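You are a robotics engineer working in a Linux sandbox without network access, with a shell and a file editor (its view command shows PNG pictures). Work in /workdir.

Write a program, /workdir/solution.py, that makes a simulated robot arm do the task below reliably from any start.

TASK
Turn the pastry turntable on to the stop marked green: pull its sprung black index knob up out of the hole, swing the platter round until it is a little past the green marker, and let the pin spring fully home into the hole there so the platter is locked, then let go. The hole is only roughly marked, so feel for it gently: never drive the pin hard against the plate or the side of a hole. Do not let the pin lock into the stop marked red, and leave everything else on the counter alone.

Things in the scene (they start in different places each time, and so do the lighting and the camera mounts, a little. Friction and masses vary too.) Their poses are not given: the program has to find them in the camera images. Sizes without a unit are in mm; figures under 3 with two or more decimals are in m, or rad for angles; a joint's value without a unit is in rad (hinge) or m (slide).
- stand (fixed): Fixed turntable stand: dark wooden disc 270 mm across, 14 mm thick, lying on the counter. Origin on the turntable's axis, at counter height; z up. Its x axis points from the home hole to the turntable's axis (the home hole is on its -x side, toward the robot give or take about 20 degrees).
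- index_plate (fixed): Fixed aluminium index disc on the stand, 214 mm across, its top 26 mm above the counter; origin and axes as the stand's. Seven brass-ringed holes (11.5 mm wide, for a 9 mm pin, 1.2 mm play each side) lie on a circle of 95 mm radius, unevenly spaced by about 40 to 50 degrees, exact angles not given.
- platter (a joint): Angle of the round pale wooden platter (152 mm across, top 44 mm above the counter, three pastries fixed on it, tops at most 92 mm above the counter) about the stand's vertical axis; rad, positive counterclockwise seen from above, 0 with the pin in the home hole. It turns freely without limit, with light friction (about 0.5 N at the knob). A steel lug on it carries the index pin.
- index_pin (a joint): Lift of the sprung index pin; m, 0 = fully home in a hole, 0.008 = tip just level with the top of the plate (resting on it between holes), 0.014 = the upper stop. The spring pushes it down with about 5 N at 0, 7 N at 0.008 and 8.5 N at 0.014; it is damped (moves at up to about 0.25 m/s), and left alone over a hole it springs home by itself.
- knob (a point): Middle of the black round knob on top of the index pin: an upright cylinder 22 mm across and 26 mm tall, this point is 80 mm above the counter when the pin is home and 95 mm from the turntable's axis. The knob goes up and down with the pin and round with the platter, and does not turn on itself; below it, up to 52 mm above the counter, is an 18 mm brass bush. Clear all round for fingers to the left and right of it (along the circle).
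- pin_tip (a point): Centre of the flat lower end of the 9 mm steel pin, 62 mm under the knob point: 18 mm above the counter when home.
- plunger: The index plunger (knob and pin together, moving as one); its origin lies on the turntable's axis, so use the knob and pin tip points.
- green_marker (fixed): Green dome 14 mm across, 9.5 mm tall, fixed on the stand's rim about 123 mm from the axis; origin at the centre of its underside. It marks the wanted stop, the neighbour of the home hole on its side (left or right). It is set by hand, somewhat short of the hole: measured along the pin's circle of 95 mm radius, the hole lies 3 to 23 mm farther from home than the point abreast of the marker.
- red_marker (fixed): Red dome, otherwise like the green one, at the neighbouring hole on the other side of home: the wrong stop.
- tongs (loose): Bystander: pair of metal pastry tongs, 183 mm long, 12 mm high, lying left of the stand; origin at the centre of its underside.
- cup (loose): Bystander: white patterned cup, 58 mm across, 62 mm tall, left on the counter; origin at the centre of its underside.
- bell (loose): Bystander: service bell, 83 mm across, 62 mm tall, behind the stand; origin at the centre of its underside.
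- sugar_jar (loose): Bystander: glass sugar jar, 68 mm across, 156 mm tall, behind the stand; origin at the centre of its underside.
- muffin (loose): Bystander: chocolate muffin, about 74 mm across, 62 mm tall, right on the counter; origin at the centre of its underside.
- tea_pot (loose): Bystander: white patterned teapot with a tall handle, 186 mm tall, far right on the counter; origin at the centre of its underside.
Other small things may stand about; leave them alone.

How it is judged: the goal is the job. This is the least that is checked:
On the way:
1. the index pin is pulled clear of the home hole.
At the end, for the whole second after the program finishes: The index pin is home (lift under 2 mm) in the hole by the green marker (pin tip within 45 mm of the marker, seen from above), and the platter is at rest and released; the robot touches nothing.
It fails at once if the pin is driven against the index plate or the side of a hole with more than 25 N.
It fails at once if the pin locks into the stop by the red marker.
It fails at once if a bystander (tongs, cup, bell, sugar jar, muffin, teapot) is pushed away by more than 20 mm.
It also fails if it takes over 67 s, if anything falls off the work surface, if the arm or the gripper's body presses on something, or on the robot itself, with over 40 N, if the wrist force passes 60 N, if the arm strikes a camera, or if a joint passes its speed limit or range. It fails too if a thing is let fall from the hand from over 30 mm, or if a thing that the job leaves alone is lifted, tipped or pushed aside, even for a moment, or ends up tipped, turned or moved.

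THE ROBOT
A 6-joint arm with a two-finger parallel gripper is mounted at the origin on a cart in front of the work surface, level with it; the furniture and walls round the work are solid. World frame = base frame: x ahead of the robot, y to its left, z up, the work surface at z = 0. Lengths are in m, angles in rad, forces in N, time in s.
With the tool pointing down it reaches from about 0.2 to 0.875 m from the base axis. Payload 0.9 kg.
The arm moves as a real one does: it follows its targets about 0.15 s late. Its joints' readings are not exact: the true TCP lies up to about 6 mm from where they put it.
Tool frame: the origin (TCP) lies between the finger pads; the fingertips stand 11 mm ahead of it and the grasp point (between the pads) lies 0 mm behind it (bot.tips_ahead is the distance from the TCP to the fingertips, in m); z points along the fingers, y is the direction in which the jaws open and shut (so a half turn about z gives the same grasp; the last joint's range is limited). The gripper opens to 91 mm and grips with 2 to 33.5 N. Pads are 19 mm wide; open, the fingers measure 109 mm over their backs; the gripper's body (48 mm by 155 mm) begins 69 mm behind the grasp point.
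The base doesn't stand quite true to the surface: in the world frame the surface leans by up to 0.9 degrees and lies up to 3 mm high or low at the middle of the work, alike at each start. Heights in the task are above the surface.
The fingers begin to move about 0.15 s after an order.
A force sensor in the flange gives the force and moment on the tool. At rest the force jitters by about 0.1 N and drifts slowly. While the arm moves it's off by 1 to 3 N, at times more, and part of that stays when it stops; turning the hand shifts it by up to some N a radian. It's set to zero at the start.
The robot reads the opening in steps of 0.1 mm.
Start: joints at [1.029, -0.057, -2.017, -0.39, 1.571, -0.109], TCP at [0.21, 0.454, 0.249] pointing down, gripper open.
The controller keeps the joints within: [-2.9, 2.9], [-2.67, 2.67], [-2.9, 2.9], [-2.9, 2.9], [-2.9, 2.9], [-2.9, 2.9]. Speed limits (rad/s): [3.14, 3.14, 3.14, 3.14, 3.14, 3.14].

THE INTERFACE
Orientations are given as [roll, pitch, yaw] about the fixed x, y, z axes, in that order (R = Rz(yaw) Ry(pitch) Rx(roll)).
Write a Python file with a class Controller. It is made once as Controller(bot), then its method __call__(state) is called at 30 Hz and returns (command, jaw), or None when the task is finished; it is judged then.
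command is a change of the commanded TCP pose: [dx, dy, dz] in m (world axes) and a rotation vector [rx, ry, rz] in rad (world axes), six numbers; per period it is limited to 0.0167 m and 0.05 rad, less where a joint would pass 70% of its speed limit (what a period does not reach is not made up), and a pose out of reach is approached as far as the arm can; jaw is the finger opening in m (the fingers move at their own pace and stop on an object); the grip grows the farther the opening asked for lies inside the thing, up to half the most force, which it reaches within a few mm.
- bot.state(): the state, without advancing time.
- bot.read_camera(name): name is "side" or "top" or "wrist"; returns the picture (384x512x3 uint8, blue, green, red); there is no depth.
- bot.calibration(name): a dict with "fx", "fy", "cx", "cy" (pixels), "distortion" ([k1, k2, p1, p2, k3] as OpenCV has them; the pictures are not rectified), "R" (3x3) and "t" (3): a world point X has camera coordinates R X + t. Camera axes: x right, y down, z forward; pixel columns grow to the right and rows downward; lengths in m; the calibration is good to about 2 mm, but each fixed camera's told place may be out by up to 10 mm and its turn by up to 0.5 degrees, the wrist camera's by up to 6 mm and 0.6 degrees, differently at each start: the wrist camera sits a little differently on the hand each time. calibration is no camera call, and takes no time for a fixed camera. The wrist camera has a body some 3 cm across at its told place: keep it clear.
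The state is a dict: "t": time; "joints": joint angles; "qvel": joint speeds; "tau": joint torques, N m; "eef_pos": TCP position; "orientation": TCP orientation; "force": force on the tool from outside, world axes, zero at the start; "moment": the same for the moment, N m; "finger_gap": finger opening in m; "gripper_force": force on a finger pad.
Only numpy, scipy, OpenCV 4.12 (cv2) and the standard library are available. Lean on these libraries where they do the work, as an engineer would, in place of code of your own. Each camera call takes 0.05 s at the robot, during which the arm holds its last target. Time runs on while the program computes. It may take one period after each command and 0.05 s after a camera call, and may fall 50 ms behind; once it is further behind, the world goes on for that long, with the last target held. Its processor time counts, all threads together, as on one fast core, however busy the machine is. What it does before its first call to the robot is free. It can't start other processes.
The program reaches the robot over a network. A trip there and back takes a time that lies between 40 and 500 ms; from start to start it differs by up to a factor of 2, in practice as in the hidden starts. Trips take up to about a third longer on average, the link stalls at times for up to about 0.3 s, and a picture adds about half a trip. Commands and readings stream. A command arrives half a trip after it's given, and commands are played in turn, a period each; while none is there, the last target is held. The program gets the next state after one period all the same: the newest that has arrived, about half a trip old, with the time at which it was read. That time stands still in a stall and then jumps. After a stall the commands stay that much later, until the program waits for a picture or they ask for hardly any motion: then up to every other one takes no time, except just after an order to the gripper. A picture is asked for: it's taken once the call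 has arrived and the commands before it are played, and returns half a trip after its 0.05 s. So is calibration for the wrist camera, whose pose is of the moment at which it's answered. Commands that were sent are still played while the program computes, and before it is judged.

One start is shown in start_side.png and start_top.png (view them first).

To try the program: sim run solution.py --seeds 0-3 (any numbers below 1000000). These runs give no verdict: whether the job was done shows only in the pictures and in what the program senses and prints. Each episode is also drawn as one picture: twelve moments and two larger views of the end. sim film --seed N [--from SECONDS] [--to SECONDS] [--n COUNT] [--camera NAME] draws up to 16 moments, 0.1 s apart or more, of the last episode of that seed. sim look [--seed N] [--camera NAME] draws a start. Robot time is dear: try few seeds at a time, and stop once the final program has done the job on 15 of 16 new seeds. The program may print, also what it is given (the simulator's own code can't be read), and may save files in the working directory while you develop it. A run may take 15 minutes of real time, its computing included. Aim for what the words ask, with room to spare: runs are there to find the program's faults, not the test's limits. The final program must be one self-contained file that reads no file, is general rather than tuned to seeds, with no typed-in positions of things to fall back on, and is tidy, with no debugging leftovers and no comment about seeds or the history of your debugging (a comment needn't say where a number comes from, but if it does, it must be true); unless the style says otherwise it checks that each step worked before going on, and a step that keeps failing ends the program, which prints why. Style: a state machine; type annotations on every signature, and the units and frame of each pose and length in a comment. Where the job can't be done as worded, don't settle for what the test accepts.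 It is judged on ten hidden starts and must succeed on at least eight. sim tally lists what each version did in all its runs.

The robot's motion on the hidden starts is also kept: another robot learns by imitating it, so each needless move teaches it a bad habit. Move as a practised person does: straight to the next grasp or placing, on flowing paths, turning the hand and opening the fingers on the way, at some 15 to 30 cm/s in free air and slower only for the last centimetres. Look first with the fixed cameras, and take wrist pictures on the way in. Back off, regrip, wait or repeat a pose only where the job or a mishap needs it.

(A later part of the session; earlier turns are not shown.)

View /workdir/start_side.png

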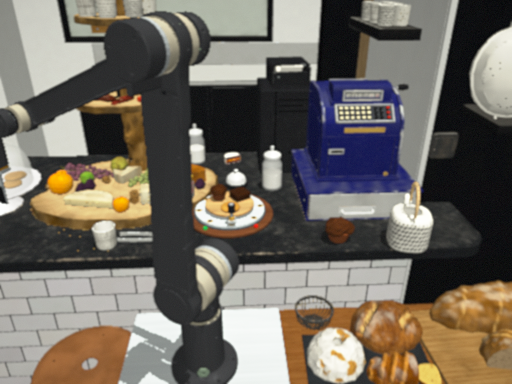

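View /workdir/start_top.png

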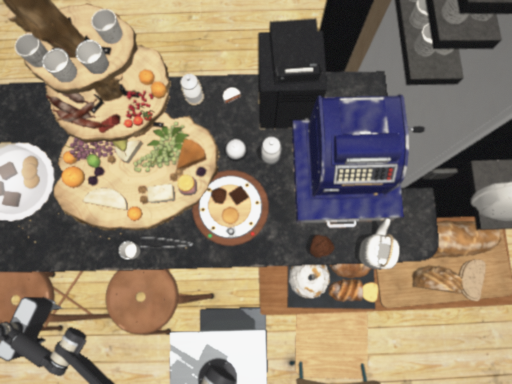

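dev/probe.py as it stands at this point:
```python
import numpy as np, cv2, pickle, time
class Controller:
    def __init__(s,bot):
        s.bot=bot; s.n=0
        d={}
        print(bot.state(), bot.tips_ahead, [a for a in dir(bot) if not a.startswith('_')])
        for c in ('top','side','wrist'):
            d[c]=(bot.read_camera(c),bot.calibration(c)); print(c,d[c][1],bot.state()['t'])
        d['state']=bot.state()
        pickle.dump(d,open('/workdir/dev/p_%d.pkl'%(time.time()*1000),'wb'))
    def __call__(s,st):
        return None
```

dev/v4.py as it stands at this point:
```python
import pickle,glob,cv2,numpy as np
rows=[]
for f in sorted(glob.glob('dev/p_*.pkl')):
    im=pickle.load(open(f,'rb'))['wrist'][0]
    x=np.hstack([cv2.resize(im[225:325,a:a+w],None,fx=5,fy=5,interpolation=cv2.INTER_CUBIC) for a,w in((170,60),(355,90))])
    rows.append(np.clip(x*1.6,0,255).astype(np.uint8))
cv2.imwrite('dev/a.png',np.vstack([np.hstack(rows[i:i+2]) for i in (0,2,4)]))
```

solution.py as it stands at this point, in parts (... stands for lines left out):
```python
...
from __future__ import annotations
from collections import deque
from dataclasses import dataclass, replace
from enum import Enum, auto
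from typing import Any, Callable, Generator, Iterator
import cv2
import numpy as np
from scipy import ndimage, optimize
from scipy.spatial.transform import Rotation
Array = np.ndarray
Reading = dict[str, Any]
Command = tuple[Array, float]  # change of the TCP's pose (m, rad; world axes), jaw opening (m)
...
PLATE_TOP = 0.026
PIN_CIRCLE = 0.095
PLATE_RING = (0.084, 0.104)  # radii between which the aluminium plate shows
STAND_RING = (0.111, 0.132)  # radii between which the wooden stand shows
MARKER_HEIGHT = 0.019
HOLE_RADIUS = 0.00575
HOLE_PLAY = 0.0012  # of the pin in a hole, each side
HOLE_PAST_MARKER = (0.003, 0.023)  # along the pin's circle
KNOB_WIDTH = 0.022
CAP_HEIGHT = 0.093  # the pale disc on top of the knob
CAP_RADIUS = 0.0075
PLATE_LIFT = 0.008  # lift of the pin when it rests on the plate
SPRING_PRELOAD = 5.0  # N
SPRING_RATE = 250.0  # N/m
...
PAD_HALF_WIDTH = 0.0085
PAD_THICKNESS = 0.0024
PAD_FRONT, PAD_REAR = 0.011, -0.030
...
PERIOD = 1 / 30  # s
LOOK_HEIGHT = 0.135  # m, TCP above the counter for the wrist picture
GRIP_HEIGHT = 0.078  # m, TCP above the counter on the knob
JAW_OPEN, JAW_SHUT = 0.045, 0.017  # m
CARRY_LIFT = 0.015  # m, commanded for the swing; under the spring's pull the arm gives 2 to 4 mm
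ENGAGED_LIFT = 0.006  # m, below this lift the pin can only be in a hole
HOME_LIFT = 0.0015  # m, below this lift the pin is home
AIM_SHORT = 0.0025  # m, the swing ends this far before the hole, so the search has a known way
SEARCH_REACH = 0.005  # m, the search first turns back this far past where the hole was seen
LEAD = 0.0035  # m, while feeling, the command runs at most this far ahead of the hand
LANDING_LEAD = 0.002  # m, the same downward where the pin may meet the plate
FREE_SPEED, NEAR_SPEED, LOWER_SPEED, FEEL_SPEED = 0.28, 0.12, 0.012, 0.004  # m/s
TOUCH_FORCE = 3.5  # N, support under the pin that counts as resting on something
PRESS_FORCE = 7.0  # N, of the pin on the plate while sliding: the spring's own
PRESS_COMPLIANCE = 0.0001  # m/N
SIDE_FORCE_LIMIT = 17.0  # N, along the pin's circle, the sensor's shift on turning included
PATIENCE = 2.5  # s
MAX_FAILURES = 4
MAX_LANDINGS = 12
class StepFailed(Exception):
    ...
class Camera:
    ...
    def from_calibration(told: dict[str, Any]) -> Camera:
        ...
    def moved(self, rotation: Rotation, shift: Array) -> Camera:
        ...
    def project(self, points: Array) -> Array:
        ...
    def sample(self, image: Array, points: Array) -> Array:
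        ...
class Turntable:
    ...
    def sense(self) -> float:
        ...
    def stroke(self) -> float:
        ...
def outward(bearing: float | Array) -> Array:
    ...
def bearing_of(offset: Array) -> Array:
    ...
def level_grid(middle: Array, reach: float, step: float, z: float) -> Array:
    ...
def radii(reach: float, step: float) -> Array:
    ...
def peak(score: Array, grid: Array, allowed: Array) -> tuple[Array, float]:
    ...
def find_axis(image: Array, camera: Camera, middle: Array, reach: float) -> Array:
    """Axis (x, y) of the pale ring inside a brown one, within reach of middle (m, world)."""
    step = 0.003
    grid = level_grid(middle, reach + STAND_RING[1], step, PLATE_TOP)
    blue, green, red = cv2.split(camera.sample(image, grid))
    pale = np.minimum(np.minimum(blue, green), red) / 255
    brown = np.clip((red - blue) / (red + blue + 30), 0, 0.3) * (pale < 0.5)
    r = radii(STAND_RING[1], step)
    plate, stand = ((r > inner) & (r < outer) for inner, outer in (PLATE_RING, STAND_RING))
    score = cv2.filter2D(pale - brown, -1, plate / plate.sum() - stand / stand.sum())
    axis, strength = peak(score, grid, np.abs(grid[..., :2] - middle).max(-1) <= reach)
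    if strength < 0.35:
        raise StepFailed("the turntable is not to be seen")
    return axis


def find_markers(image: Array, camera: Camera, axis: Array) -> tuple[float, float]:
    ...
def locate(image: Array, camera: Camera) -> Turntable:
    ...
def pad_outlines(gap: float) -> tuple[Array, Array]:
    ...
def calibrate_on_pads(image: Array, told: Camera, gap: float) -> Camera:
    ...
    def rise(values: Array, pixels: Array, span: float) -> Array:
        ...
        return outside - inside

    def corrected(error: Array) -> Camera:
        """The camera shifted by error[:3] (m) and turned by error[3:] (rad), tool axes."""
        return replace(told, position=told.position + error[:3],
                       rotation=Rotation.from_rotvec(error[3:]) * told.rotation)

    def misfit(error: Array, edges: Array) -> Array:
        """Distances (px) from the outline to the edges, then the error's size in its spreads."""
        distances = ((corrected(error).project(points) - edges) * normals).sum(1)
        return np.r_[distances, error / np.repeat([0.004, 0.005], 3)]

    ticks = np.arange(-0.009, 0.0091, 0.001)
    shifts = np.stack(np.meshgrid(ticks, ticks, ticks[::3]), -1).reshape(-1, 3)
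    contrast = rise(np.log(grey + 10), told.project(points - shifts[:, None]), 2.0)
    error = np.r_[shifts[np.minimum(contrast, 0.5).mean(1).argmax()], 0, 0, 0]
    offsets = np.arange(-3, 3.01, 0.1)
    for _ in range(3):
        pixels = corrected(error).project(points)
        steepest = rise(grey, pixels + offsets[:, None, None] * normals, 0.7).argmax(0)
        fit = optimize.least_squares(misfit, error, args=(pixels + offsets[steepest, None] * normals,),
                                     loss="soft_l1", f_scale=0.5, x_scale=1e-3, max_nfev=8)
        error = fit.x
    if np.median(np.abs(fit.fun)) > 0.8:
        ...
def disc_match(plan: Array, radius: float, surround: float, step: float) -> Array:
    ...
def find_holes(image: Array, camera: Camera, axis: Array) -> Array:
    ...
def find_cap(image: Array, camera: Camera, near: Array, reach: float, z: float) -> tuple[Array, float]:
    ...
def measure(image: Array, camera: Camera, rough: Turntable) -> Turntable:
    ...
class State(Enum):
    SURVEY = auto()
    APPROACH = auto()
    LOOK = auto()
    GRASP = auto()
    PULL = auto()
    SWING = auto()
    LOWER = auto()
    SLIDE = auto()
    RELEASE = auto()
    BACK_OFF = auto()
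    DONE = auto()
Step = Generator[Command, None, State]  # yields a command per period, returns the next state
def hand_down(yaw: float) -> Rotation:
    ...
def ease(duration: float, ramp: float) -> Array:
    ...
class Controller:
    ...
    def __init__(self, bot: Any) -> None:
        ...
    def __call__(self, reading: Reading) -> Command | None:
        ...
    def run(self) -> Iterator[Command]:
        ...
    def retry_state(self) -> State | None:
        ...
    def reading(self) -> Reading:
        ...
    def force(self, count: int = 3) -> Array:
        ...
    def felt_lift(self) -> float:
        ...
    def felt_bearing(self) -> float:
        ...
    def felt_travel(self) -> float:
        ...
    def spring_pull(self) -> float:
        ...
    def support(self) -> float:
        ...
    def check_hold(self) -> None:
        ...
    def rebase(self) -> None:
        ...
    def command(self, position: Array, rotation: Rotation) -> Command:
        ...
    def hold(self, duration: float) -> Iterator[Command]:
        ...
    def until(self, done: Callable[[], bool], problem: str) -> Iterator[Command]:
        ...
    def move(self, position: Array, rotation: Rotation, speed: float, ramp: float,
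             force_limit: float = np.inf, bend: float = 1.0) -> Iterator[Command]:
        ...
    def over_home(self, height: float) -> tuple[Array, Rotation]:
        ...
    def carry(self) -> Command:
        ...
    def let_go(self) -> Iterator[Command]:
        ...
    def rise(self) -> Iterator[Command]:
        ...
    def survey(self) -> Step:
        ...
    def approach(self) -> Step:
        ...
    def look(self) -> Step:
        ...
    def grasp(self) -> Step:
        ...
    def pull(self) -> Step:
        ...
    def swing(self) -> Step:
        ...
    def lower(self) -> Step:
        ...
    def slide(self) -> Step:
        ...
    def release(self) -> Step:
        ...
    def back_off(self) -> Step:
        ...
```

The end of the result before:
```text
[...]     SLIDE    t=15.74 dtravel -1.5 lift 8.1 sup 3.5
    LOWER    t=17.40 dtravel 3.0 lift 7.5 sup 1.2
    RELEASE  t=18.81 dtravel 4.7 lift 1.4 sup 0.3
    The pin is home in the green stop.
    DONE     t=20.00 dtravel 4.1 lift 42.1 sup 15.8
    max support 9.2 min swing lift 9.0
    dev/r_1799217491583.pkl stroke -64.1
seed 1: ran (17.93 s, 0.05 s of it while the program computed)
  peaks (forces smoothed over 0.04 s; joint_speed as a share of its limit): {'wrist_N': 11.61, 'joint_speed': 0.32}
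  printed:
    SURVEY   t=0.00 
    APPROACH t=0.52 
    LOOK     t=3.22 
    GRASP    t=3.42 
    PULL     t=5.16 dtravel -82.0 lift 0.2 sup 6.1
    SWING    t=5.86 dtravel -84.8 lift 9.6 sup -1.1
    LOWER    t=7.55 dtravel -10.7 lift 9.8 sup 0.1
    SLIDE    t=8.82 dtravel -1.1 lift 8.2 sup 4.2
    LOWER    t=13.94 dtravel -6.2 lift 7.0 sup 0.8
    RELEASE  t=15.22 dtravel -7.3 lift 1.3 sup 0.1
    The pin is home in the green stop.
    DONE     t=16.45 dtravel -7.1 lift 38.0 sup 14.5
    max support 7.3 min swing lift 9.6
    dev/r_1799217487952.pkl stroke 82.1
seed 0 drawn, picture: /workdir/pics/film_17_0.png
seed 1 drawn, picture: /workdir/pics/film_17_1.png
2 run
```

```bash
cd /workdir; cat > dev/t2.py <<'E'
import pickle,glob,sys
sys.path.insert(0,'.')
from solution import *
rng=np.random.default_rng(0)
def pert(im,i):
    if i==0: return im
    g=rng.uniform(.55,1.4)*rng.uniform(.88,1.12,3)
    return np.clip(im*g+rng.uniform(0,20)+rng.normal(0,3,im.shape),0,255).astype(np.uint8)
for f in sorted(glob.glob('dev/r_*.pkl')):
    P=pickle.load(open(f,'rb'))[3]
    top=Camera.from_calibration(P[0][1]); st=P[2][2]; R=Rotation.from_euler('xyz',st['orientation'])
    told=Camera.from_calibration(P[3][1]).moved(R.inv(),-R.inv().apply(st['eef_pos'])); out=[]
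    for i in range(25):
        try:
            r=locate(pert(P[1][1],i),top); m=calibrate_on_pads(pert(P[2][1],i),told,st['finger_gap']); s=P[4][2]
            T=measure(pert(P[4][1],i),m.moved(Rotation.from_euler('xyz',s['orientation']),s['eef_pos']),r)
            out.append([*(T.axis+.095*outward(T.home)),T.counter,T.stroke])
        except StepFailed as e: print('  fail',e)
    out=np.array(out)*1e3; print(f,out[0].round(1),abs(out-out[0]).max(0).round(2))
E
python dev/t2.py; sed -n '/^class State/,$p' solution.py; awk 'length>105' solution.py
```

```text
  fail the turntable is not to be seen
  fail the turntable is not to be seen
  fail the turntable is not to be seen
dev/r_1799217343871.pkl [439.  -54.3   1.   76.9] [0.11 0.07 0.09 0.09]
  fail the turntable is not to be seen
  fail the turntable is not to be seen
  fail the turntable is not to be seen
  fail the turntable is not to be seen
dev/r_1799217344519.pkl [ 434.4 -103.6    1.2   76.8] [0.05 0.11 0.13 0.14]
  fail the turntable is not to be seen
  fail the turntable is not to be seen
dev/r_1799217347144.pkl [ 4.736e+02 -1.247e+02  3.000e-01  6.790e+01] [0.07 0.09 0.13 0.17]
dev/r_1799217349283.pkl [474.3 -94.2   1.1  76.4] [0.16 0.1  0.16 0.14]
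  fail the turntable is not to be seen
  fail the turntable is not to be seen
  fail the turntable is not to be seen
  fail the turntable is not to be seen
  fail the turntable is not to be seen
  fail the turntable is not to be seen
  fail the turntable is not to be seen
  fail the turntable is not to be seen
dev/r_1799217487952.pkl [473.3 -52.    1.1  76. ] [0.11 0.1  0.16 0.23]
  fail the turntable is not to be seen
  fail the turntable is not to be seen
  fail the turntable is not to be seen
dev/r_1799217491583.pkl [473.  -62.2   1.1  68.1] [0.13 0.11 0.16 0.09]
class State(Enum):
    SURVEY = auto()
    APPROACH = auto()
    LOOK = auto()
    GRASP = auto()
    PULL = auto()
    SWING = auto()
    LOWER = auto()
    SLIDE = auto()
    RELEASE = auto()
    BACK_OFF = auto()
    DONE = auto()


Step = Generator[Command, None, State]  # yields a command per period, returns the next state


def hand_down(yaw: float) -> Rotation:
    """Orientation (world) of the hand pointing down at a yaw (rad)."""
    return Rotation.from_euler("xyz", [np.pi, 0.0, yaw])


def ease(duration: float, ramp: float) -> Array:
    """Share of a move done after each period; the speed ramps up and down over ramp (s)."""
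    t = np.linspace(0, duration, round(duration / PERIOD) + 2)[1:-1]
    speed = np.sin(np.pi / 2 * np.minimum(np.minimum(t, duration - t) / ramp, 1)) ** 2
    return np.cumsum(speed) / speed.sum()


class Controller:
    """The state machine: each state is a method of the same name."""

    def __init__(self, bot: Any) -> None:
        self.bot = bot
        self.state = State.SURVEY
        self.failures = 0
        self.readings: deque[Reading] = deque(maxlen=8)
        self.position = np.zeros(3)  # commanded TCP position (m, world)
        self.rotation = Rotation.identity()  # commanded TCP orientation (world)
        self.jaw = JAW_OPEN  # commanded opening (m)
        self.mount: Camera  # the wrist camera (tool frame)
        self.table: Turntable
        # The commanded pose while the knob is held (m): along the pin's circle from home toward
        # green, from the turntable's axis, and above the height at which it was gripped.
        self.travel, self.radius, self.lift = 0.0, PIN_CIRCLE, 0.0
        self.grip_height = 0.0  # z of the TCP when it gripped the knob (m, world)
        self.free_force = np.zeros(3)  # the sensor's reading with nothing touched (N, world)
        self.hanging_force = 0.0  # its z with the pin hanging clear, less the spring's pull (N)
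        self.heading = 1.0  # the way of the search for the hole: +1 on, -1 back
        self.sweeps = 0
        self.landings = 0
        self.program = self.run()

    def __call__(self, reading: Reading) -> Command | None:
        self.readings.append(reading)
        return next(self.program, None)

    def run(self) -> Iterator[Command]:
        """Step through the states; a failed step is tried again while the pin is still home."""
        while self.state is not State.DONE:
            try:
                self.state = yield from getattr(self, self.state.name.lower())()
            except StepFailed as failure:
                self.failures += 1
                retry = self.retry_state()
                print(f"{self.state.name} failed: {failure}; "
                      + ("trying again" if retry else "giving up"))
                if retry is None and self.state not in (State.SURVEY, State.APPROACH, State.LOOK):
                    yield from self.let_go()
                self.state = retry or State.DONE

    def retry_state(self) -> State | None:
        """The state in which to take up again after the present one has failed, if any."""
        if self.failures >= MAX_FAILURES:
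            return None
        if self.state in (State.SURVEY, State.LOOK):
            return self.state
        if self.state in (State.GRASP, State.PULL):
            return State.BACK_OFF
        if self.state is State.SWING and self.felt_travel() < 0.004:
            return State.BACK_OFF
        return None

    # What the robot senses.

    @property
    def reading(self) -> Reading:
        return self.readings[-1]

    def force(self, count: int = 3) -> Array:
        """Force on the tool (N, world axes), averaged over the last count readings."""
        return np.mean([r["force"] for r in list(self.readings)[-count:]], 0) - self.free_force

    def felt_lift(self) -> float:
        """How far (m) the hand has raised the knob."""
        return float(self.reading["eef_pos"][2] - self.grip_height)

    def felt_bearing(self) -> float:
        """The hand's bearing (rad)."""
        return float(bearing_of(self.reading["eef_pos"][:2] - self.table.axis))

    def felt_travel(self) -> float:
        """How far (m) the hand has come along the pin's circle from home toward green."""
        return self.table.sense * (self.felt_bearing() - self.table.home) * PIN_CIRCLE

    def spring_pull(self) -> float:
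        """The spring's pull (N) at the present lift."""
        return SPRING_PRELOAD + SPRING_RATE * self.felt_lift()

    def support(self) -> float:
        """The force (N) with which something other than the hand holds the pin up."""
        return float(self.force()[2] + self.spring_pull() - self.hanging_force)

    def check_hold(self) -> None:
        """Fail if the knob is out of the fingers or something resists it along the circle."""
        if abs(self.reading["finger_gap"] - KNOB_WIDTH) > 0.002:
            raise StepFailed("the knob has slipped out of the fingers")
        tangent = outward(self.felt_bearing() + np.pi / 2)
        if abs(self.force()[:2] @ tangent) > SIDE_FORCE_LIMIT:
            raise StepFailed("the platter does not give way")

    # How the robot moves.

    def rebase(self) -> None:
        """Take the pose that the resting arm reports as the commanded one."""
        self.readings.append(self.bot.state())
        self.position = np.array(self.reading["eef_pos"])
        self.rotation = Rotation.from_euler("xyz", self.reading["orientation"])

    def command(self, position: Array, rotation: Rotation) -> Command:
        """The command that takes the TCP to a pose (m, world)."""
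        change = np.r_[position - self.position, (rotation * self.rotation.inv()).as_rotvec()]
        self.position, self.rotation = position, rotation
        return change, self.jaw

    def hold(self, duration: float) -> Iterator[Command]:
        """Keep still for duration (s)."""
        for _ in range(round(duration / PERIOD)):
            yield np.zeros(6), self.jaw

    def until(self, done: Callable[[], bool], problem: str) -> Iterator[Command]:
        """Keep still until done(); fail with problem if that takes too long."""
        for command in self.hold(PATIENCE):
            if done():
                return
            yield command
        raise StepFailed(problem)

    def move(self, position: Array, rotation: Rotation, speed: float, ramp: float,
             force_limit: float = np.inf, bend: float = 1.0) -> Iterator[Command]:
        """Go to a pose (m, world) at up to speed (m/s), failing beyond force_limit (N).

        The path is straight for a bend of 1; a greater one lines the hand up before it gets down.
        """
        start, attitude = self.position, self.rotation
        turn = (rotation * attitude.inv()).as_rotvec()
        for share in ease(max(np.linalg.norm(position - start) / speed, ramp) + ramp, ramp):
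            if np.linalg.norm(self.force()) > force_limit:
                raise StepFailed("the hand has met something on its way")
            across = 1 - max(1 - share, 0.0) ** bend
            yield self.command(start + np.array([across, across, share]) * (position - start),
                               Rotation.from_rotvec(across * turn) * attitude)

    def over_home(self, height: float) -> tuple[Array, Rotation]:
        """The TCP's pose (m, world) over the home hole at height (m) above the counter."""
        table = self.table
        return (np.r_[table.axis + PIN_CIRCLE * outward(table.home), table.counter + height],
                hand_down(table.home))

    def carry(self) -> Command:
        """The command that takes the held knob to self.travel and self.lift, turning with it.

        The platter fixes the knob's radius, so the commanded one yields to the measured one.
        """
        self.check_hold()
        table = self.table
        felt_radius = np.linalg.norm(self.reading["eef_pos"][:2] - table.axis)
        self.radius += (felt_radius - self.radius) * PERIOD / 0.25
        self.radius = float(np.clip(self.radius, PIN_CIRCLE - 0.003, PIN_CIRCLE + 0.003))
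        bearing = table.home + table.sense * self.travel / PIN_CIRCLE
        return self.command(
            np.r_[table.axis + self.radius * outward(bearing), self.grip_height + self.lift],
            hand_down(bearing))

    def let_go(self) -> Iterator[Command]:
        """Stop pushing, open the fingers and rise clear of the knob."""
        self.jaw = JAW_OPEN
        yield from self.move(np.array(self.reading["eef_pos"]), self.rotation, FREE_SPEED, 0.1)
        yield from self.hold(0.4)
        yield from self.rise()

    def rise(self) -> Iterator[Command]:
        """Go straight up to the height from which the knob is looked at."""
        above = np.r_[self.position[:2], self.table.counter + LOOK_HEIGHT]
        yield from self.move(above, self.rotation, NEAR_SPEED, 0.35)

    # The states.

    def survey(self) -> Step:
        """Find the turntable with the top camera and calibrate the wrist camera."""
        top = Camera.from_calibration(self.bot.calibration("top"))
        self.table = locate(self.bot.read_camera("top"), top)
        image = self.bot.read_camera("wrist")
        told = Camera.from_calibration(self.bot.calibration("wrist"))
        self.rebase()
        to_tool = self.rotation.inv()
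        self.mount = calibrate_on_pads(image, told.moved(to_tool, -to_tool.apply(self.position)),
                                       self.reading["finger_gap"])
        yield from self.hold(PERIOD)
        return State.APPROACH

    def approach(self) -> Step:
        """Go to just above the knob, turning the hand and narrowing the jaws on the way."""
        yield from self.move(*self.over_home(LOOK_HEIGHT), FREE_SPEED, 0.7, force_limit=20.0)
        return State.LOOK

    def look(self) -> Step:
        """Measure the knob and the green hole with the wrist camera."""
        yield from self.hold(0.2)
        image = self.bot.read_camera("wrist")
        self.rebase()
        self.free_force = np.array(self.reading["force"])
        self.table = measure(image, self.mount.moved(self.rotation, self.position), self.table)
        return State.GRASP

    def grasp(self) -> Step:
        """Go down round the knob and grip it."""
        yield from self.move(*self.over_home(GRIP_HEIGHT), NEAR_SPEED, 0.45,
                             force_limit=10.0, bend=2.5)
        self.jaw = JAW_SHUT
        yield from self.until(lambda: self.reading["gripper_force"] > 8.0, "nothing was gripped")
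        self.check_hold()
        self.grip_height = float(self.position[2])
        self.travel, self.radius, self.lift = 0.0, PIN_CIRCLE, 0.0
        return State.PULL

    def pull(self) -> Step:
        """Pull the pin up until it is clear of the plate, with the spring's pull on the hand."""
        for share in ease(0.6, 0.3):
            self.lift = share * CARRY_LIFT
            yield self.carry()
        yield from self.until(lambda: self.felt_lift() > PLATE_LIFT + 0.001, "the knob does not rise")
        if self.force()[2] > -0.5 * SPRING_PRELOAD:
            raise StepFailed("the spring's pull is not felt")
        return State.SWING

    def swing(self) -> Step:
        """Swing the platter past the green marker, to the near edge of its hole."""
        for share in ease(1.7, 0.8):
            self.travel = share * (self.table.stroke - AIM_SHORT)
            yield self.carry()
        self.hanging_force = float(self.force(8)[2] + self.spring_pull())
        return State.LOWER

    def lower(self) -> Step:
        """Let the pin down until it is home, or until it comes to rest on the plate."""
        for _ in range(round(3 * PATIENCE / PERIOD)):
            lift, supported = self.felt_lift(), self.support() > TOUCH_FORCE
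            if lift < HOME_LIFT:
                return State.RELEASE
            if supported and lift > ENGAGED_LIFT:
                return State.SLIDE
            landing = lift > ENGAGED_LIFT and self.lift < PLATE_LIFT + 0.0005
            speed, lead = (FEEL_SPEED, LANDING_LEAD) if landing else (LOWER_SPEED, LEAD)
            floor = max(lift - lead, -0.001)
            self.lift = max(self.lift - speed * PERIOD, min(floor, self.lift))
            yield self.carry()
        raise StepFailed("the pin does not go home")

    def slide(self) -> Step:
        """Slide the pin lightly over the plate until the plate no longer holds it up."""
        self.landings += 1
        if self.landings > MAX_LANDINGS:
            raise StepFailed("the pin keeps coming down beside the hole")
        level = self.felt_lift()
        for _ in range(round(6 * PATIENCE / PERIOD)):
            travel, support = self.felt_travel(), self.support()
            if support < 0.5 * TOUCH_FORCE:
                self.travel = travel + self.heading * HOLE_PLAY
                return State.LOWER
            if self.heading * (travel - self.table.stroke) > SEARCH_REACH * (1 + self.sweeps / 2):
                self.heading, self.sweeps = -self.heading, self.sweeps + 1
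            if self.heading * (self.travel - travel) < LEAD:
                self.travel += self.heading * FEEL_SPEED * PERIOD
            wanted = level + PRESS_COMPLIANCE * (support - PRESS_FORCE)
            self.lift += 0.3 * (wanted - self.lift)
            yield self.carry()
        raise StepFailed("no hole is to be felt by the green marker")

    def release(self) -> Step:
        """Let go of the locked platter and withdraw."""
        if abs(self.felt_travel() - self.table.stroke) > 3 * SEARCH_REACH:
            raise StepFailed("the pin is home, but not at the green stop")
        self.jaw = JAW_OPEN
        yield from self.until(lambda: self.reading["finger_gap"] > KNOB_WIDTH + 0.003,
                              "the fingers do not open")
        yield from self.rise()
        print("The pin is home in the green stop.")
        return State.DONE

    def back_off(self) -> Step:
        """After a mishap at the home hole, let go and return to look again."""
        yield from self.let_go()
        return State.APPROACH
```

```bash
cd /workdir; python - <<'E'
s=open('solution.py').read()
def rep(a,b):
    global s
    assert s.count(a)==1,a
    s=s.replace(a,b)
rep("    pale = np.minimum(np.minimum(blue, green), red) / 255\n","    pale = np.minimum(np.minimum(blue, green), red)\n    pale = np.minimum(pale / max(float(np.percentile(pale, 98)), 1.0), 1.0)\n")
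rep("strength < 0.35","strength < 0.3")
rep('''        yield from self.until(lambda: self.reading["gripper_force"] > 8.0, "nothing was gripped")
''','''        yield from self.until(lambda: self.gripping() and self.reading["gripper_force"] > 8.0,
                              "the knob was not gripped")
''')
rep('''        if abs(self.reading["finger_gap"] - KNOB_WIDTH) > 0.002:
''','''        if not self.gripping():
''')
rep('''    def check_hold(self)''','''    def gripping(self) -> bool:
        """Whether the fingers stand as far apart as the knob is wide."""
        return abs(self.reading["finger_gap"] - KNOB_WIDTH) < 0.002

    def check_hold(self)''')
rep("# its z with the pin hanging clear, less the spring's pull (N)","# its shift in z after the swing, the spring's pull aside (N)")
rep("        self.sweeps = 0\n        self.landings = 0\n","        self.sweeps = 0  # times the search has turned back\n        self.landings = 0  # times the pin has come down on the plate\n")
open('solution.py','w').write(s)
E
python dev/t2.py; cat > dev/t3.py <<'E'
import pickle,glob,sys
sys.path.insert(0,'.')
import solution as S
p=S.peak
def pk(a,b,c):
    r=p(a,b,c); print(round(r[1],2),end=' '); return r
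S.peak=pk
for f in sorted(glob.glob('dev/p_*.pkl')):
    d=pickle.load(open(f,'rb')); print(S.locate(d['top'][0],S.Camera.from_calibration(d['top'][1])))
E
python dev/t3.py; sim run solution.py --seeds 100-107
```

```text
dev/r_1799217343871.pkl [439.  -54.3   1.   76.9] [0.13 0.09 0.16 0.09]
dev/r_1799217344519.pkl [ 434.4 -103.6    1.2   76.8] [0.09 0.13 0.14 0.11]
dev/r_1799217347144.pkl [ 4.736e+02 -1.247e+02  2.000e-01  6.800e+01] [0.07 0.11 0.12 0.13]
dev/r_1799217349283.pkl [474.3 -94.2   1.1  76.4] [0.16 0.1  0.15 0.11]
dev/r_1799217487952.pkl [473.3 -52.    1.1  76. ] [0.11 0.07 0.17 0.23]
dev/r_1799217491583.pkl [473.1 -62.2   1.1  68.1] [0.13 0.12 0.17 0.09]
0.78 Turntable(axis=array([ 0.55262384, -0.01970597]), counter=0.0, home=0.17889624832941878, goal=0.7853981633974483)
0.89 Turntable(axis=array([ 0.52492598, -0.104822  ]), counter=0.0, home=0.1439896632895322, goal=0.7243116395776468)
0.9 Turntable(axis=array([ 0.56320066, -0.09274569]), counter=0.0, home=-0.38397243543875254, goal=-0.9948376736367679)
0.88 Turntable(axis=array([ 0.57068475, -0.06820245]), counter=0.0, home=0.26616271092913524, goal=0.8290313946973066)
0.88 Turntable(axis=array([ 0.52296278, -0.02544812]), counter=0.0, home=0.3621558197888234, goal=0.9686577348568529)
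0.9 Turntable(axis=array([ 0.55429339, -0.11744306]), counter=0.0, home=0.13089969389957468, goal=-0.5061454830783556)
seed 100: ran (12.02 s)
  peaks (forces smoothed over 0.04 s; joint_speed as a share of its limit): {'wrist_N': 12.55, 'joint_speed': 0.41}
  printed:
    The pin is home in the green stop.
seed 101: ran (13.15 s)
  peaks (forces smoothed over 0.04 s; joint_speed as a share of its limit): {'wrist_N': 12.53, 'joint_speed': 0.35}
  printed:
    The pin is home in the green stop.
seed 102: ran (12.7 s)
  peaks (forces smoothed over 0.04 s; joint_speed as a share of its limit): {'wrist_N': 12.81, 'joint_speed': 0.39}
  printed:
    The pin is home in the green stop.
seed 103: ran (13.3 s, 0.1 s of it while the program computed)
  peaks (forces smoothed over 0.04 s; joint_speed as a share of its limit): {'wrist_N': 12.43, 'joint_speed': 0.37}
  printed:
    The pin is home in the green stop.
seed 104: ran (12.17 s)
  peaks (forces smoothed over 0.04 s; joint_speed as a share of its limit): {'wrist_N': 12.57, 'joint_speed': 0.32}
  printed:
    The pin is home in the green stop.
seed 105: ran (12.53 s)
  peaks (forces smoothed over 0.04 s; joint_speed as a share of its limit): {'wrist_N': 12.81, 'joint_speed': 0.41}
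  printed:
    The pin is home in the green stop.
seed 106: ran (12.23 s)
  peaks (forces smoothed over 0.04 s; joint_speed as a share of its limit): {'wrist_N': 12.7, 'joint_speed': 0.41}
  printed:
    The pin is home in the green stop.
seed 107: ran (3.06 s)
  peaks (forces smoothed over 0.04 s; joint_speed as a share of its limit): {'wrist_N': 0.14, 'joint_speed': 0.0}
  printed:
    SURVEY failed: the finger pads are not to be made out in the wrist picture; trying again
    SURVEY failed: the finger pads are not to be made out in the wrist picture; trying again
    SURVEY failed: the finger pads are not to be made out in the wrist picture; trying again
    SURVEY failed: the finger pads are not to be made out in the wrist picture; giving up
seed 100 drawn, picture: /workdir/pics/film_25_100.png
seed 101 drawn, picture: /workdir/pics/film_25_101.png
seed 102 drawn, picture: /workdir/pics/film_25_102.png
seed 103 drawn, picture: /workdir/pics/film_25_103.png
seed 104 drawn, picture: /workdir/pics/film_25_104.png
seed 105 drawn, picture: /workdir/pics/film_25_105.png
seed 106 drawn, picture: /workdir/pics/film_25_106.png
8 run
```

```bash
cd /workdir; sed -i 's/print(bot.state().*$/pass/; s/; print(c,d.*$//' dev/probe.py; sim run dev/probe.py --seeds 107 | head -3; cat > dev/t4.py <<'E'
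import pickle,glob,sys
sys.path.insert(0,'.')
import solution as S
from solution import *
ls=optimize.least_squares; last=[0]
def f(*a,**k):
    r=ls(*a,**k); last[0]=r; last.append(a[1]); return r
optimize.least_squares=f
d=pickle.load(open(sorted(glob.glob('dev/p_*.pkl'))[-1],'rb'));im,k=d['wrist'];st=d['state'];R=Rotation.from_euler('xyz',st['orientation'])
told=Camera.from_calibration(k).moved(R.inv(),-R.inv().apply(st['eef_pos']))
try: calibrate_on_pads(im,told,st['finger_gap'])
except StepFailed as e: print(e)
e=last[0].x;print(last[1:],e,np.median(abs(last[0].fun)))
c=replace(told,position=told.position+e[:3],rotation=Rotation.from_rotvec(e[3:])*told.rotation)
v=cv2.resize(im[190:340,150:470],None,fx=4,fy=4)
for p in c.project(pad_outlines(st['finger_gap'])[0]): cv2.circle(v,tuple(np.round((p-[150,190])*4+1.5).astype(int)),1,(0,0,255),-1)
cv2.imwrite('dev/a.png',v)
E
python dev/t4.py
```

View /workdir/dev/a.png

```text
seed 107: ran (1.92 s)
  peaks (forces smoothed over 0.04 s; joint_speed as a share of its limit): {'wrist_N': 0.14, 'joint_speed': 0.0}
1 run
the finger pads are not to be made out in the wrist picture
[array([-6.9388939e-18, -6.9388939e-18, -6.9388939e-18,  0.0000000e+00,
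        0.0000000e+00,  0.0000000e+00]), array([-8.24909333e-18, -1.86683080e-17, -5.73286146e-18,  1.55109497e-18,
       -7.54077807e-20,  1.13263932e-18]), array([-1.05696383e-17, -3.94427280e-17, -3.59681065e-18,  4.29829941e-18,
       -2.08965431e-19,  3.13870074e-18])] [-1.50760021e-17 -7.97854468e-17  5.51276148e-19  9.63321110e-18
 -4.68326646e-19  7.03435567e-18] 1.3499999999999308
```

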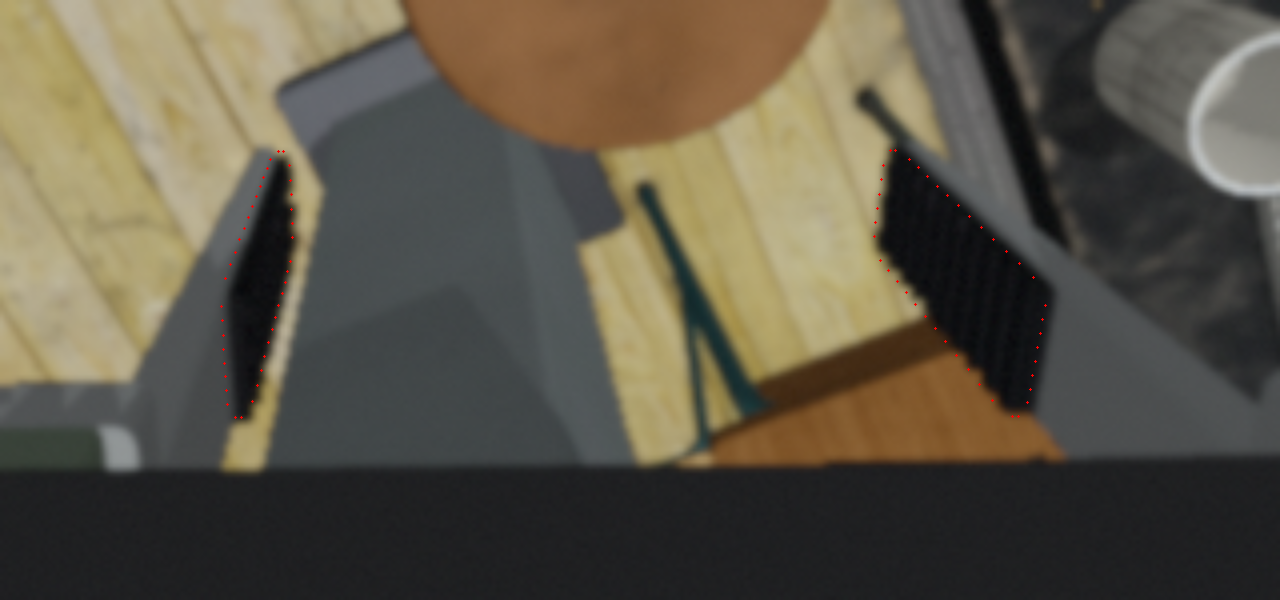

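```bash
cd /workdir; python - <<'E'
s=open('solution.py').read()
def rep(a,b):
    global s
    assert s.count(a)==1,a
    s=s.replace(a,b)
rep('''    def misfit(error: Array, edges: Array) -> Array:
        """Distances (px) from the outline to the edges, then the error's size in its spreads."""
''','''    def misfit(change: Array, start: Array, edges: Array) -> Array:
        """Distances (px) from the outline to the edges, then the error's size in its spreads."""
        error = start + change
''')
rep('''        fit = optimize.least_squares(misfit, error, args=(pixels + offsets[steepest, None] * normals,),
                                     loss="soft_l1", f_scale=0.5, x_scale=1e-3, max_nfev=8)
        error = fit.x
''','''        edges = pixels + offsets[steepest, None] * normals
        fit = optimize.least_squares(misfit, np.zeros(6), args=(error, edges), loss="soft_l1",
                                     f_scale=0.5, x_scale=1e-3, max_nfev=12)
        error = error + fit.x
''')
open('solution.py','w').write(s)
E
cat > dev/t5.py <<'E'
import pickle,glob,sys,time
sys.path.insert(0,'.')
from solution import *
ls=optimize.least_squares; last=[0]
def f(*a,**k):
    last[0]=ls(*a,**k); return last[0]
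optimize.least_squares=f
rng=np.random.default_rng(0)
for fn in sorted(glob.glob('dev/p_*.pkl')):
    d=pickle.load(open(fn,'rb'));im,k=d['wrist'];st=d['state'];R=Rotation.from_euler('xyz',st['orientation'])
    told=Camera.from_calibration(k).moved(R.inv(),-R.inv().apply(st['eef_pos']))
    t=time.process_time();c=calibrate_on_pads(im,told,st['finger_gap']);t=time.process_time()-t; X=np.array([0,0,.04]);u=c.project(X);E=[];M=[]
    for i in range(40):
        a=rng.normal(size=3);b=rng.normal(size=3)
        t2=replace(c,position=c.position+a/np.linalg.norm(a)*.0065*(i%4)/3,rotation=Rotation.from_rotvec(b/np.linalg.norm(b)*.0105*(i%3)/2)*c.rotation)
        E.append(np.linalg.norm(calibrate_on_pads(im,t2,st['finger_gap']).project(X)-u));M.append(np.median(abs(last[0].fun)))
    print((1e3*(c.position-told.position)).round(1),'max px',round(max(E),2),'max resid',round(max(M),2),round(t,3))
E
python dev/t5.py; python dev/t2.py; sim run solution.py --seeds 107
```

```text
[1.9 3.7 3.8] max px 0.5 max resid 0.35 0.064
[-0.6 -0.5  5.4] max px 0.52 max resid 0.34 0.05
[ 2.8 -2.5  4.5] max px 0.51 max resid 0.32 0.053
[ 3.7 -0.7  2.1] max px 0.62 max resid 0.27 0.056
[-4.4 -1.5  0.5] max px 0.58 max resid 0.39 0.067
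[-1.3  0.2 -1.5] max px 0.45 max resid 0.27 0.05
[-0.1 -1.4  0.7] max px 0.59 max resid 0.34 0.045
dev/r_1799217343871.pkl [439.  -54.3   0.9  76.9] [0.13 0.07 0.08 0.07]
dev/r_1799217344519.pkl [ 434.4 -103.6    1.2   76.8] [0.09 0.13 0.14 0.11]
dev/r_1799217347144.pkl [ 4.736e+02 -1.247e+02  2.000e-01  6.800e+01] [0.07 0.11 0.12 0.13]
dev/r_1799217349283.pkl [474.3 -94.2   1.1  76.4] [0.11 0.06 0.14 0.13]
dev/r_1799217487952.pkl [473.4 -52.    1.2  76.1] [0.07 0.07 0.13 0.15]
dev/r_1799217491583.pkl [473.1 -62.2   1.1  68.1] [0.1  0.13 0.17 0.1 ]
seed 107: ran (12.22 s)
  peaks (forces smoothed over 0.04 s; joint_speed as a share of its limit): {'wrist_N': 11.88, 'joint_speed': 0.35}
  printed:
    The pin is home in the green stop.
seed 107 drawn, picture: /workdir/pics/film_27_107.png
1 run
```

```bash
cd /workdir; sim run solution.py --seeds 200-207 | grep -v drawn; sim run solution.py --seeds 208-215 | grep -v drawn; python - <<'E'
import cv2,glob,numpy as np
W=[];T=[]
for s in range(200,216):
    f=glob.glob(f'pics/film_*_{s}.png')
    if not f: print('none',s); continue
    im=cv2.imread(f[0]); w=im[675:,:600][60:330,150:530].copy(); cv2.putText(w,str(s),(5,20),0,.7,(0,255,255),2); W.append(w); T.append(im[675:,600:][130:330,130:510])
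for n,A in(('a',W),('b',T)):
    A+= [np.zeros_like(A[0])]*(16-len(A)); cv2.imwrite(f'dev/{n}.png',np.vstack([np.hstack(A[i:i+4]) for i in range(0,16,4)]))
E
```

View /workdir/dev/a.png

View /workdir/dev/b.png

```text
seed 200: ran (13.1 s)
  peaks (forces smoothed over 0.04 s; joint_speed as a share of its limit): {'wrist_N': 12.15, 'joint_speed': 0.31}
  printed:
    The pin is home in the green stop.
seed 201: ran (12.48 s)
  peaks (forces smoothed over 0.04 s; joint_speed as a share of its limit): {'wrist_N': 12.45, 'joint_speed': 0.37}
  printed:
    The pin is home in the green stop.
seed 202: ran (12.38 s, 0.11 s of it while the program computed)
  peaks (forces smoothed over 0.04 s; joint_speed as a share of its limit): {'wrist_N': 12.61, 'joint_speed': 0.41}
  printed:
    The pin is home in the green stop.
seed 203: ran (12.36 s)
  peaks (forces smoothed over 0.04 s; joint_speed as a share of its limit): {'wrist_N': 12.66, 'joint_speed': 0.33}
  printed:
    The pin is home in the green stop.
seed 204: ran (12.3 s, 0.06 s of it while the program computed)
  peaks (forces smoothed over 0.04 s; joint_speed as a share of its limit): {'wrist_N': 12.57, 'joint_speed': 0.34}
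  printed:
    The pin is home in the green stop.
seed 205: ran (12.43 s)
  peaks (forces smoothed over 0.04 s; joint_speed as a share of its limit): {'wrist_N': 12.28, 'joint_speed': 0.34}
  printed:
    The pin is home in the green stop.
seed 206: ran (13.59 s)
  peaks (forces smoothed over 0.04 s; joint_speed as a share of its limit): {'wrist_N': 12.09, 'joint_speed': 0.39}
  printed:
    The pin is home in the green stop.
seed 207: ran (13.61 s, 0.12 s of it while the program computed)
  peaks (forces smoothed over 0.04 s; joint_speed as a share of its limit): {'wrist_N': 12.73, 'joint_speed': 0.36}
  printed:
    The pin is home in the green stop.
8 run
seed 208: ran (13.22 s, 0.12 s of it while the program computed)
  peaks (forces smoothed over 0.04 s; joint_speed as a share of its limit): {'wrist_N': 11.78, 'joint_speed': 0.3}
  printed:
    The pin is home in the green stop.
seed 209: ran (13.64 s, 0.12 s of it while the program computed)
  peaks (forces smoothed over 0.04 s; joint_speed as a share of its limit): {'wrist_N': 11.98, 'joint_speed': 0.33}
  printed:
    The pin is home in the green stop.
seed 210: ran (13.45 s, 0.11 s of it while the program computed)
  peaks (forces smoothed over 0.04 s; joint_speed as a share of its limit): {'wrist_N': 12.37, 'joint_speed': 0.43}
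  printed:
    The pin is home in the green stop.
seed 211: ran (12.31 s)
  peaks (forces smoothed over 0.04 s; joint_speed as a share of its limit): {'wrist_N': 11.92, 'joint_speed': 0.3}
  printed:
    The pin is home in the green stop.
seed 212: ran (13.18 s, 0.07 s of it while the program computed)
  peaks (forces smoothed over 0.04 s; joint_speed as a share of its limit): {'wrist_N': 11.85, 'joint_speed': 0.3}
  printed:
    The pin is home in the green stop.
seed 213: ran (11.87 s)
  peaks (forces smoothed over 0.04 s; joint_speed as a share of its limit): {'wrist_N': 12.78, 'joint_speed': 0.31}
  printed:
    The pin is home in the green stop.
seed 214: ran (12.27 s)
  peaks (forces smoothed over 0.04 s; joint_speed as a share of its limit): {'wrist_N': 11.31, 'joint_speed': 0.32}
  printed:
    The pin is home in the green stop.
seed 215: ran (12.49 s)
  peaks (forces smoothed over 0.04 s; joint_speed as a share of its limit): {'wrist_N': 12.49, 'joint_speed': 0.28}
  printed:
    The pin is home in the green stop.
8 run
```

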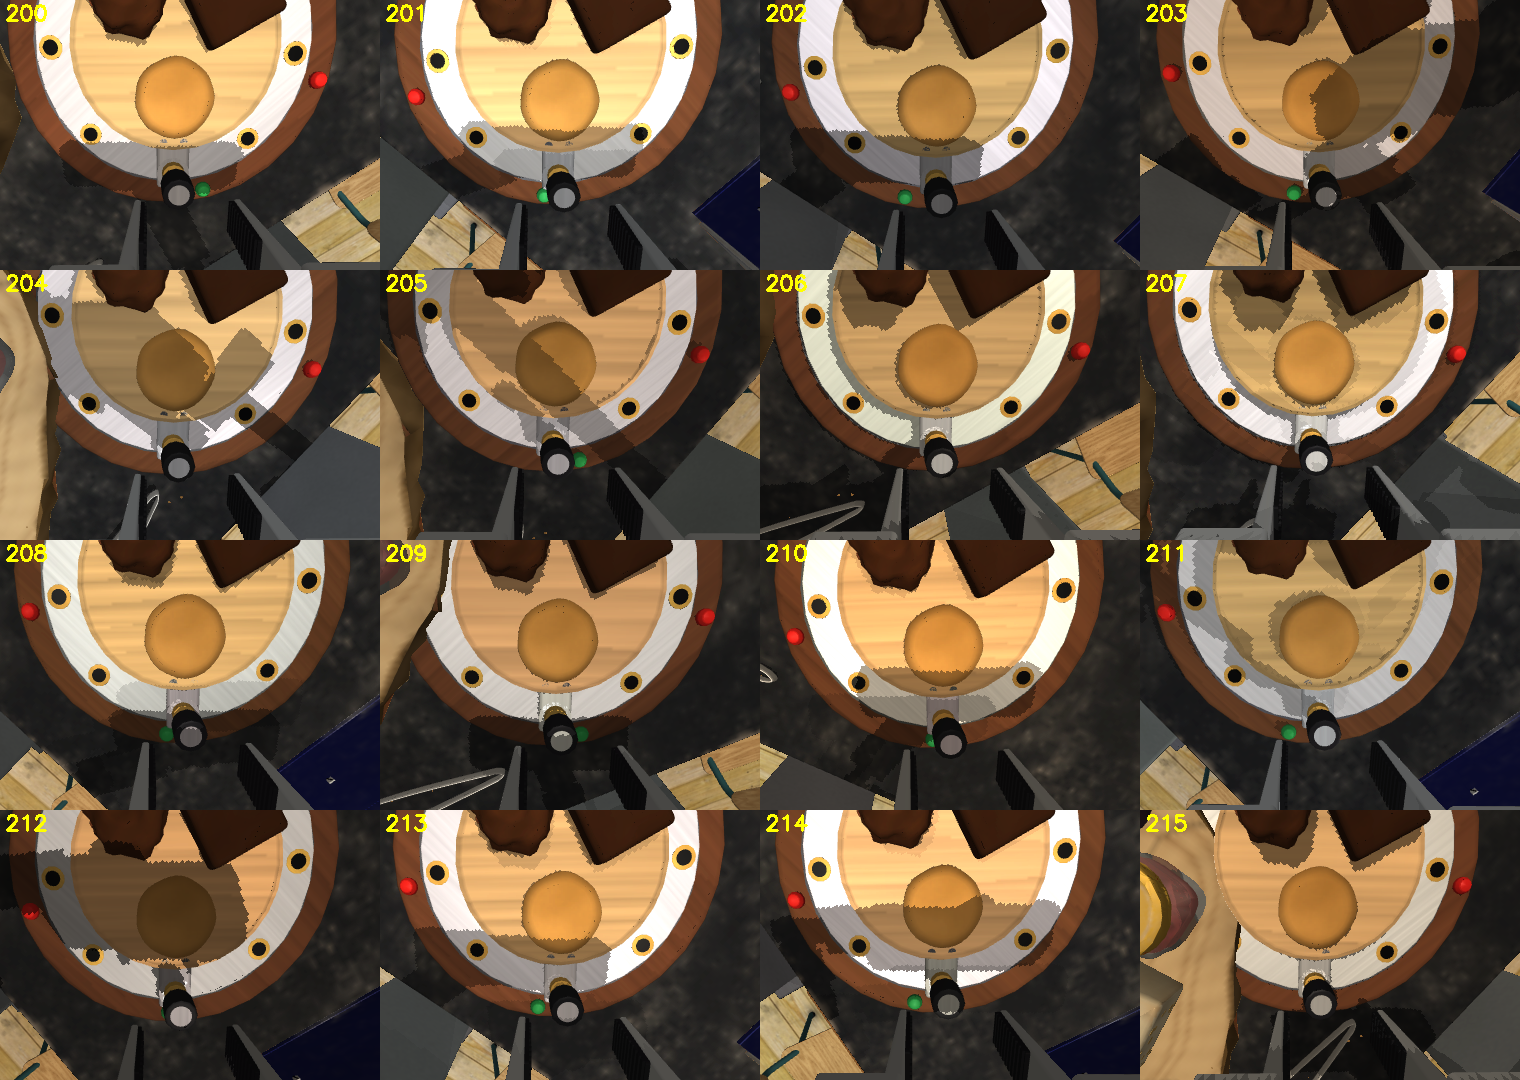

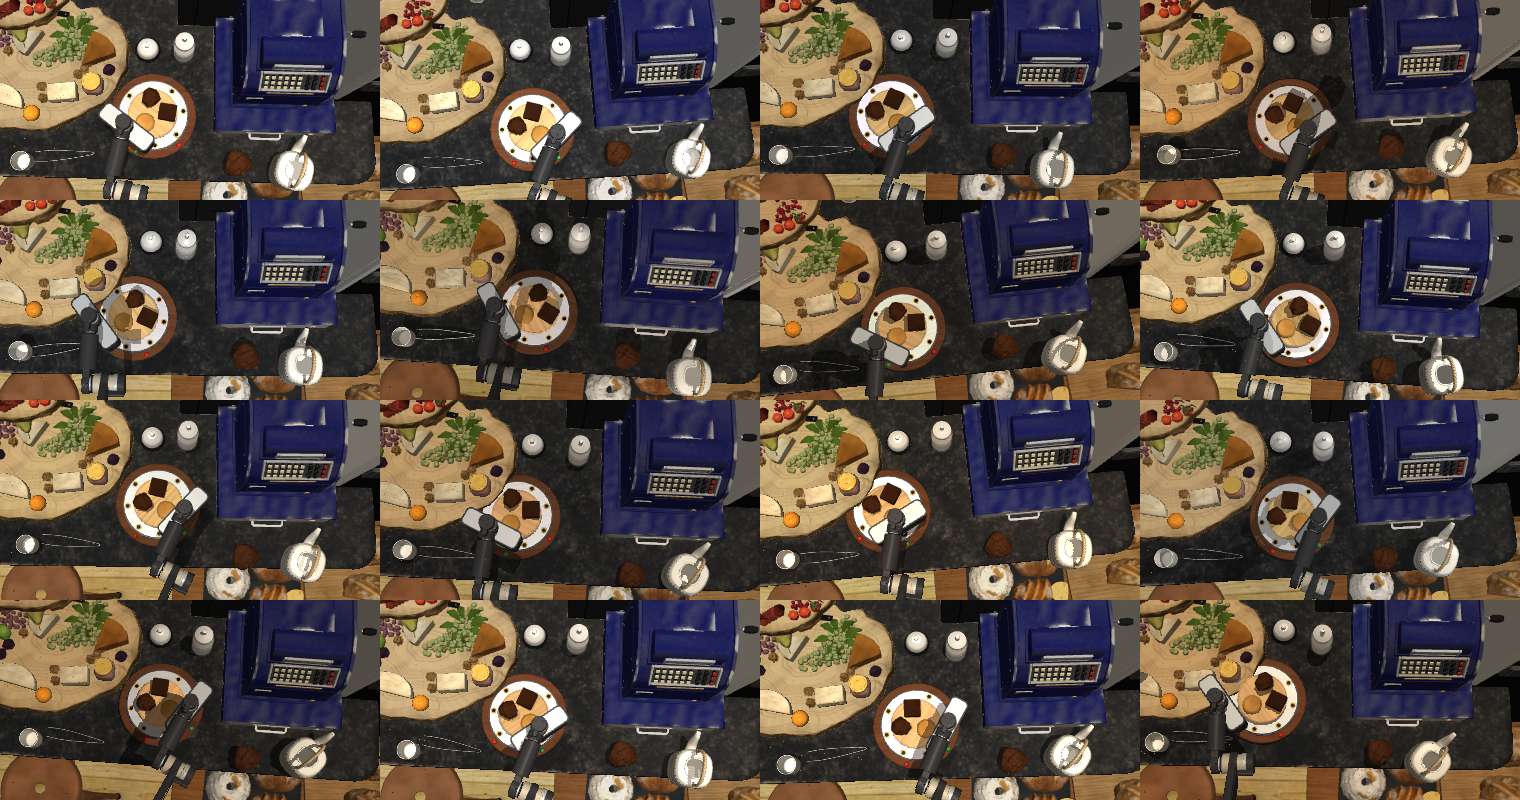

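```bash
cd /workdir; sim tally; grep -nE "DBG|pickle|open\(|seed" solution.py; sed -n 1,75p solution.py; rm -rf __pycache__
```

```text
version 1, dev/probe.py: 6 runs, on seeds 0-5; peak wrist force 0 N, highest fall 0 mm, largest shift of a thing to be left alone 1 mm
version 2, dev/probe2.py: 3 runs, on seeds 0-2; peak wrist force 1 N, highest fall 0 mm, largest shift of a thing to be left alone 1 mm
version 3, dev/exp.py: 2 runs, on seeds 0-1; peak wrist force 22 N, highest fall 0 mm, largest shift of a thing to be left alone 1 mm
version 4, dev/logged.py: 4 runs, on seeds 2-5; peak wrist force 12 N, highest fall 0 mm, largest shift of a thing to be left alone 1 mm
version 5, dev/fault.py: 2 runs, on seeds 0-1; peak wrist force 13 N, highest fall 0 mm, largest shift of a thing to be left alone 1 mm
version 6, solution.py: 8 runs, on seeds 100-107; peak wrist force 13 N, highest fall 0 mm, largest shift of a thing to be left alone 1 mm
version 7, dev/probe.py: 1 runs, on seeds 107; peak wrist force 0 N, highest fall 0 mm, largest shift of a thing to be left alone 1 mm
version 8, solution.py as it stands: 17 runs, on seeds 107,200-215; peak wrist force 13 N, highest fall 0 mm, largest shift of a thing to be left alone 1 mm
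"""Turn the pastry turntable on to the stop marked green.

The top camera finds the turntable and its markers. The wrist camera, first calibrated
against the finger pads, measures the knob and the holes from just above the knob. The hand
then pulls the knob up, swings it round to just short of the hole, rests the pin on the plate
and slides it on until the force sensor feels the hole, lowers it home and lets go.

Lengths are in m, angles in rad, forces in N and times in s. Frames: "world" is the robot's
base frame and "tool" the TCP's. A "bearing" is an angle about the turntable's axis,
counterclockwise from above, 0 on the axis's -x (world) side; it is also the yaw of a hand
whose jaws close along the pin's circle there.
"""
from __future__ import annotations

from collections import deque
from dataclasses import dataclass, replace
from enum import Enum, auto
from typing import Any, Callable, Generator, Iterator

import cv2
import numpy as np
from scipy import ndimage, optimize
from scipy.spatial.transform import Rotation

Array = np.ndarray
Reading = dict[str, Any]
Command = tuple[Array, float]  # change of the TCP's pose (m, rad; world axes), jaw opening (m)

# The turntable (m; heights above the counter, radii from its axis).
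PLATE_TOP = 0.026
PIN_CIRCLE = 0.095
PLATE_RING = (0.084, 0.104)  # radii between which the aluminium plate shows
STAND_RING = (0.111, 0.132)  # radii between which the wooden stand shows
MARKER_HEIGHT = 0.019
HOLE_RADIUS = 0.00575
HOLE_PLAY = 0.0012  # of the pin in a hole, each side
HOLE_PAST_MARKER = (0.003, 0.023)  # along the pin's circle
KNOB_WIDTH = 0.022
CAP_HEIGHT = 0.093  # the pale disc on top of the knob
CAP_RADIUS = 0.0075
PLATE_LIFT = 0.008  # lift of the pin when it rests on the plate
SPRING_PRELOAD = 5.0  # N
SPRING_RATE = 250.0  # N/m

# The black finger pads as the wrist camera sees them (m, tool frame).
PAD_HALF_WIDTH = 0.0085
PAD_THICKNESS = 0.0024
PAD_FRONT, PAD_REAR = 0.011, -0.030

# The motion.
PERIOD = 1 / 30  # s
LOOK_HEIGHT = 0.135  # m, TCP above the counter for the wrist picture
GRIP_HEIGHT = 0.078  # m, TCP above the counter on the knob
JAW_OPEN, JAW_SHUT = 0.045, 0.017  # m
CARRY_LIFT = 0.015  # m, commanded for the swing; under the spring's pull the arm gives 2 to 4 mm
ENGAGED_LIFT = 0.006  # m, below this lift the pin can only be in a hole
HOME_LIFT = 0.0015  # m, below this lift the pin is home
AIM_SHORT = 0.0025  # m, the swing ends this far before the hole, so the search has a known way
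SEARCH_REACH = 0.005  # m, the search first turns back this far past where the hole was seen
LEAD = 0.0035  # m, while feeling, the command runs at most this far ahead of the hand
LANDING_LEAD = 0.002  # m, the same downward where the pin may meet the plate
FREE_SPEED, NEAR_SPEED, LOWER_SPEED, FEEL_SPEED = 0.28, 0.12, 0.012, 0.004  # m/s
TOUCH_FORCE = 3.5  # N, support under the pin that counts as resting on something
PRESS_FORCE = 7.0  # N, of the pin on the plate while sliding: the spring's own
PRESS_COMPLIANCE = 0.0001  # m/N
SIDE_FORCE_LIMIT = 17.0  # N, along the pin's circle, the sensor's shift on turning included
PATIENCE = 2.5  # s
MAX_FAILURES = 4
MAX_LANDINGS = 12


class StepFailed(Exception):
    """A step did not work; the message says why."""
```

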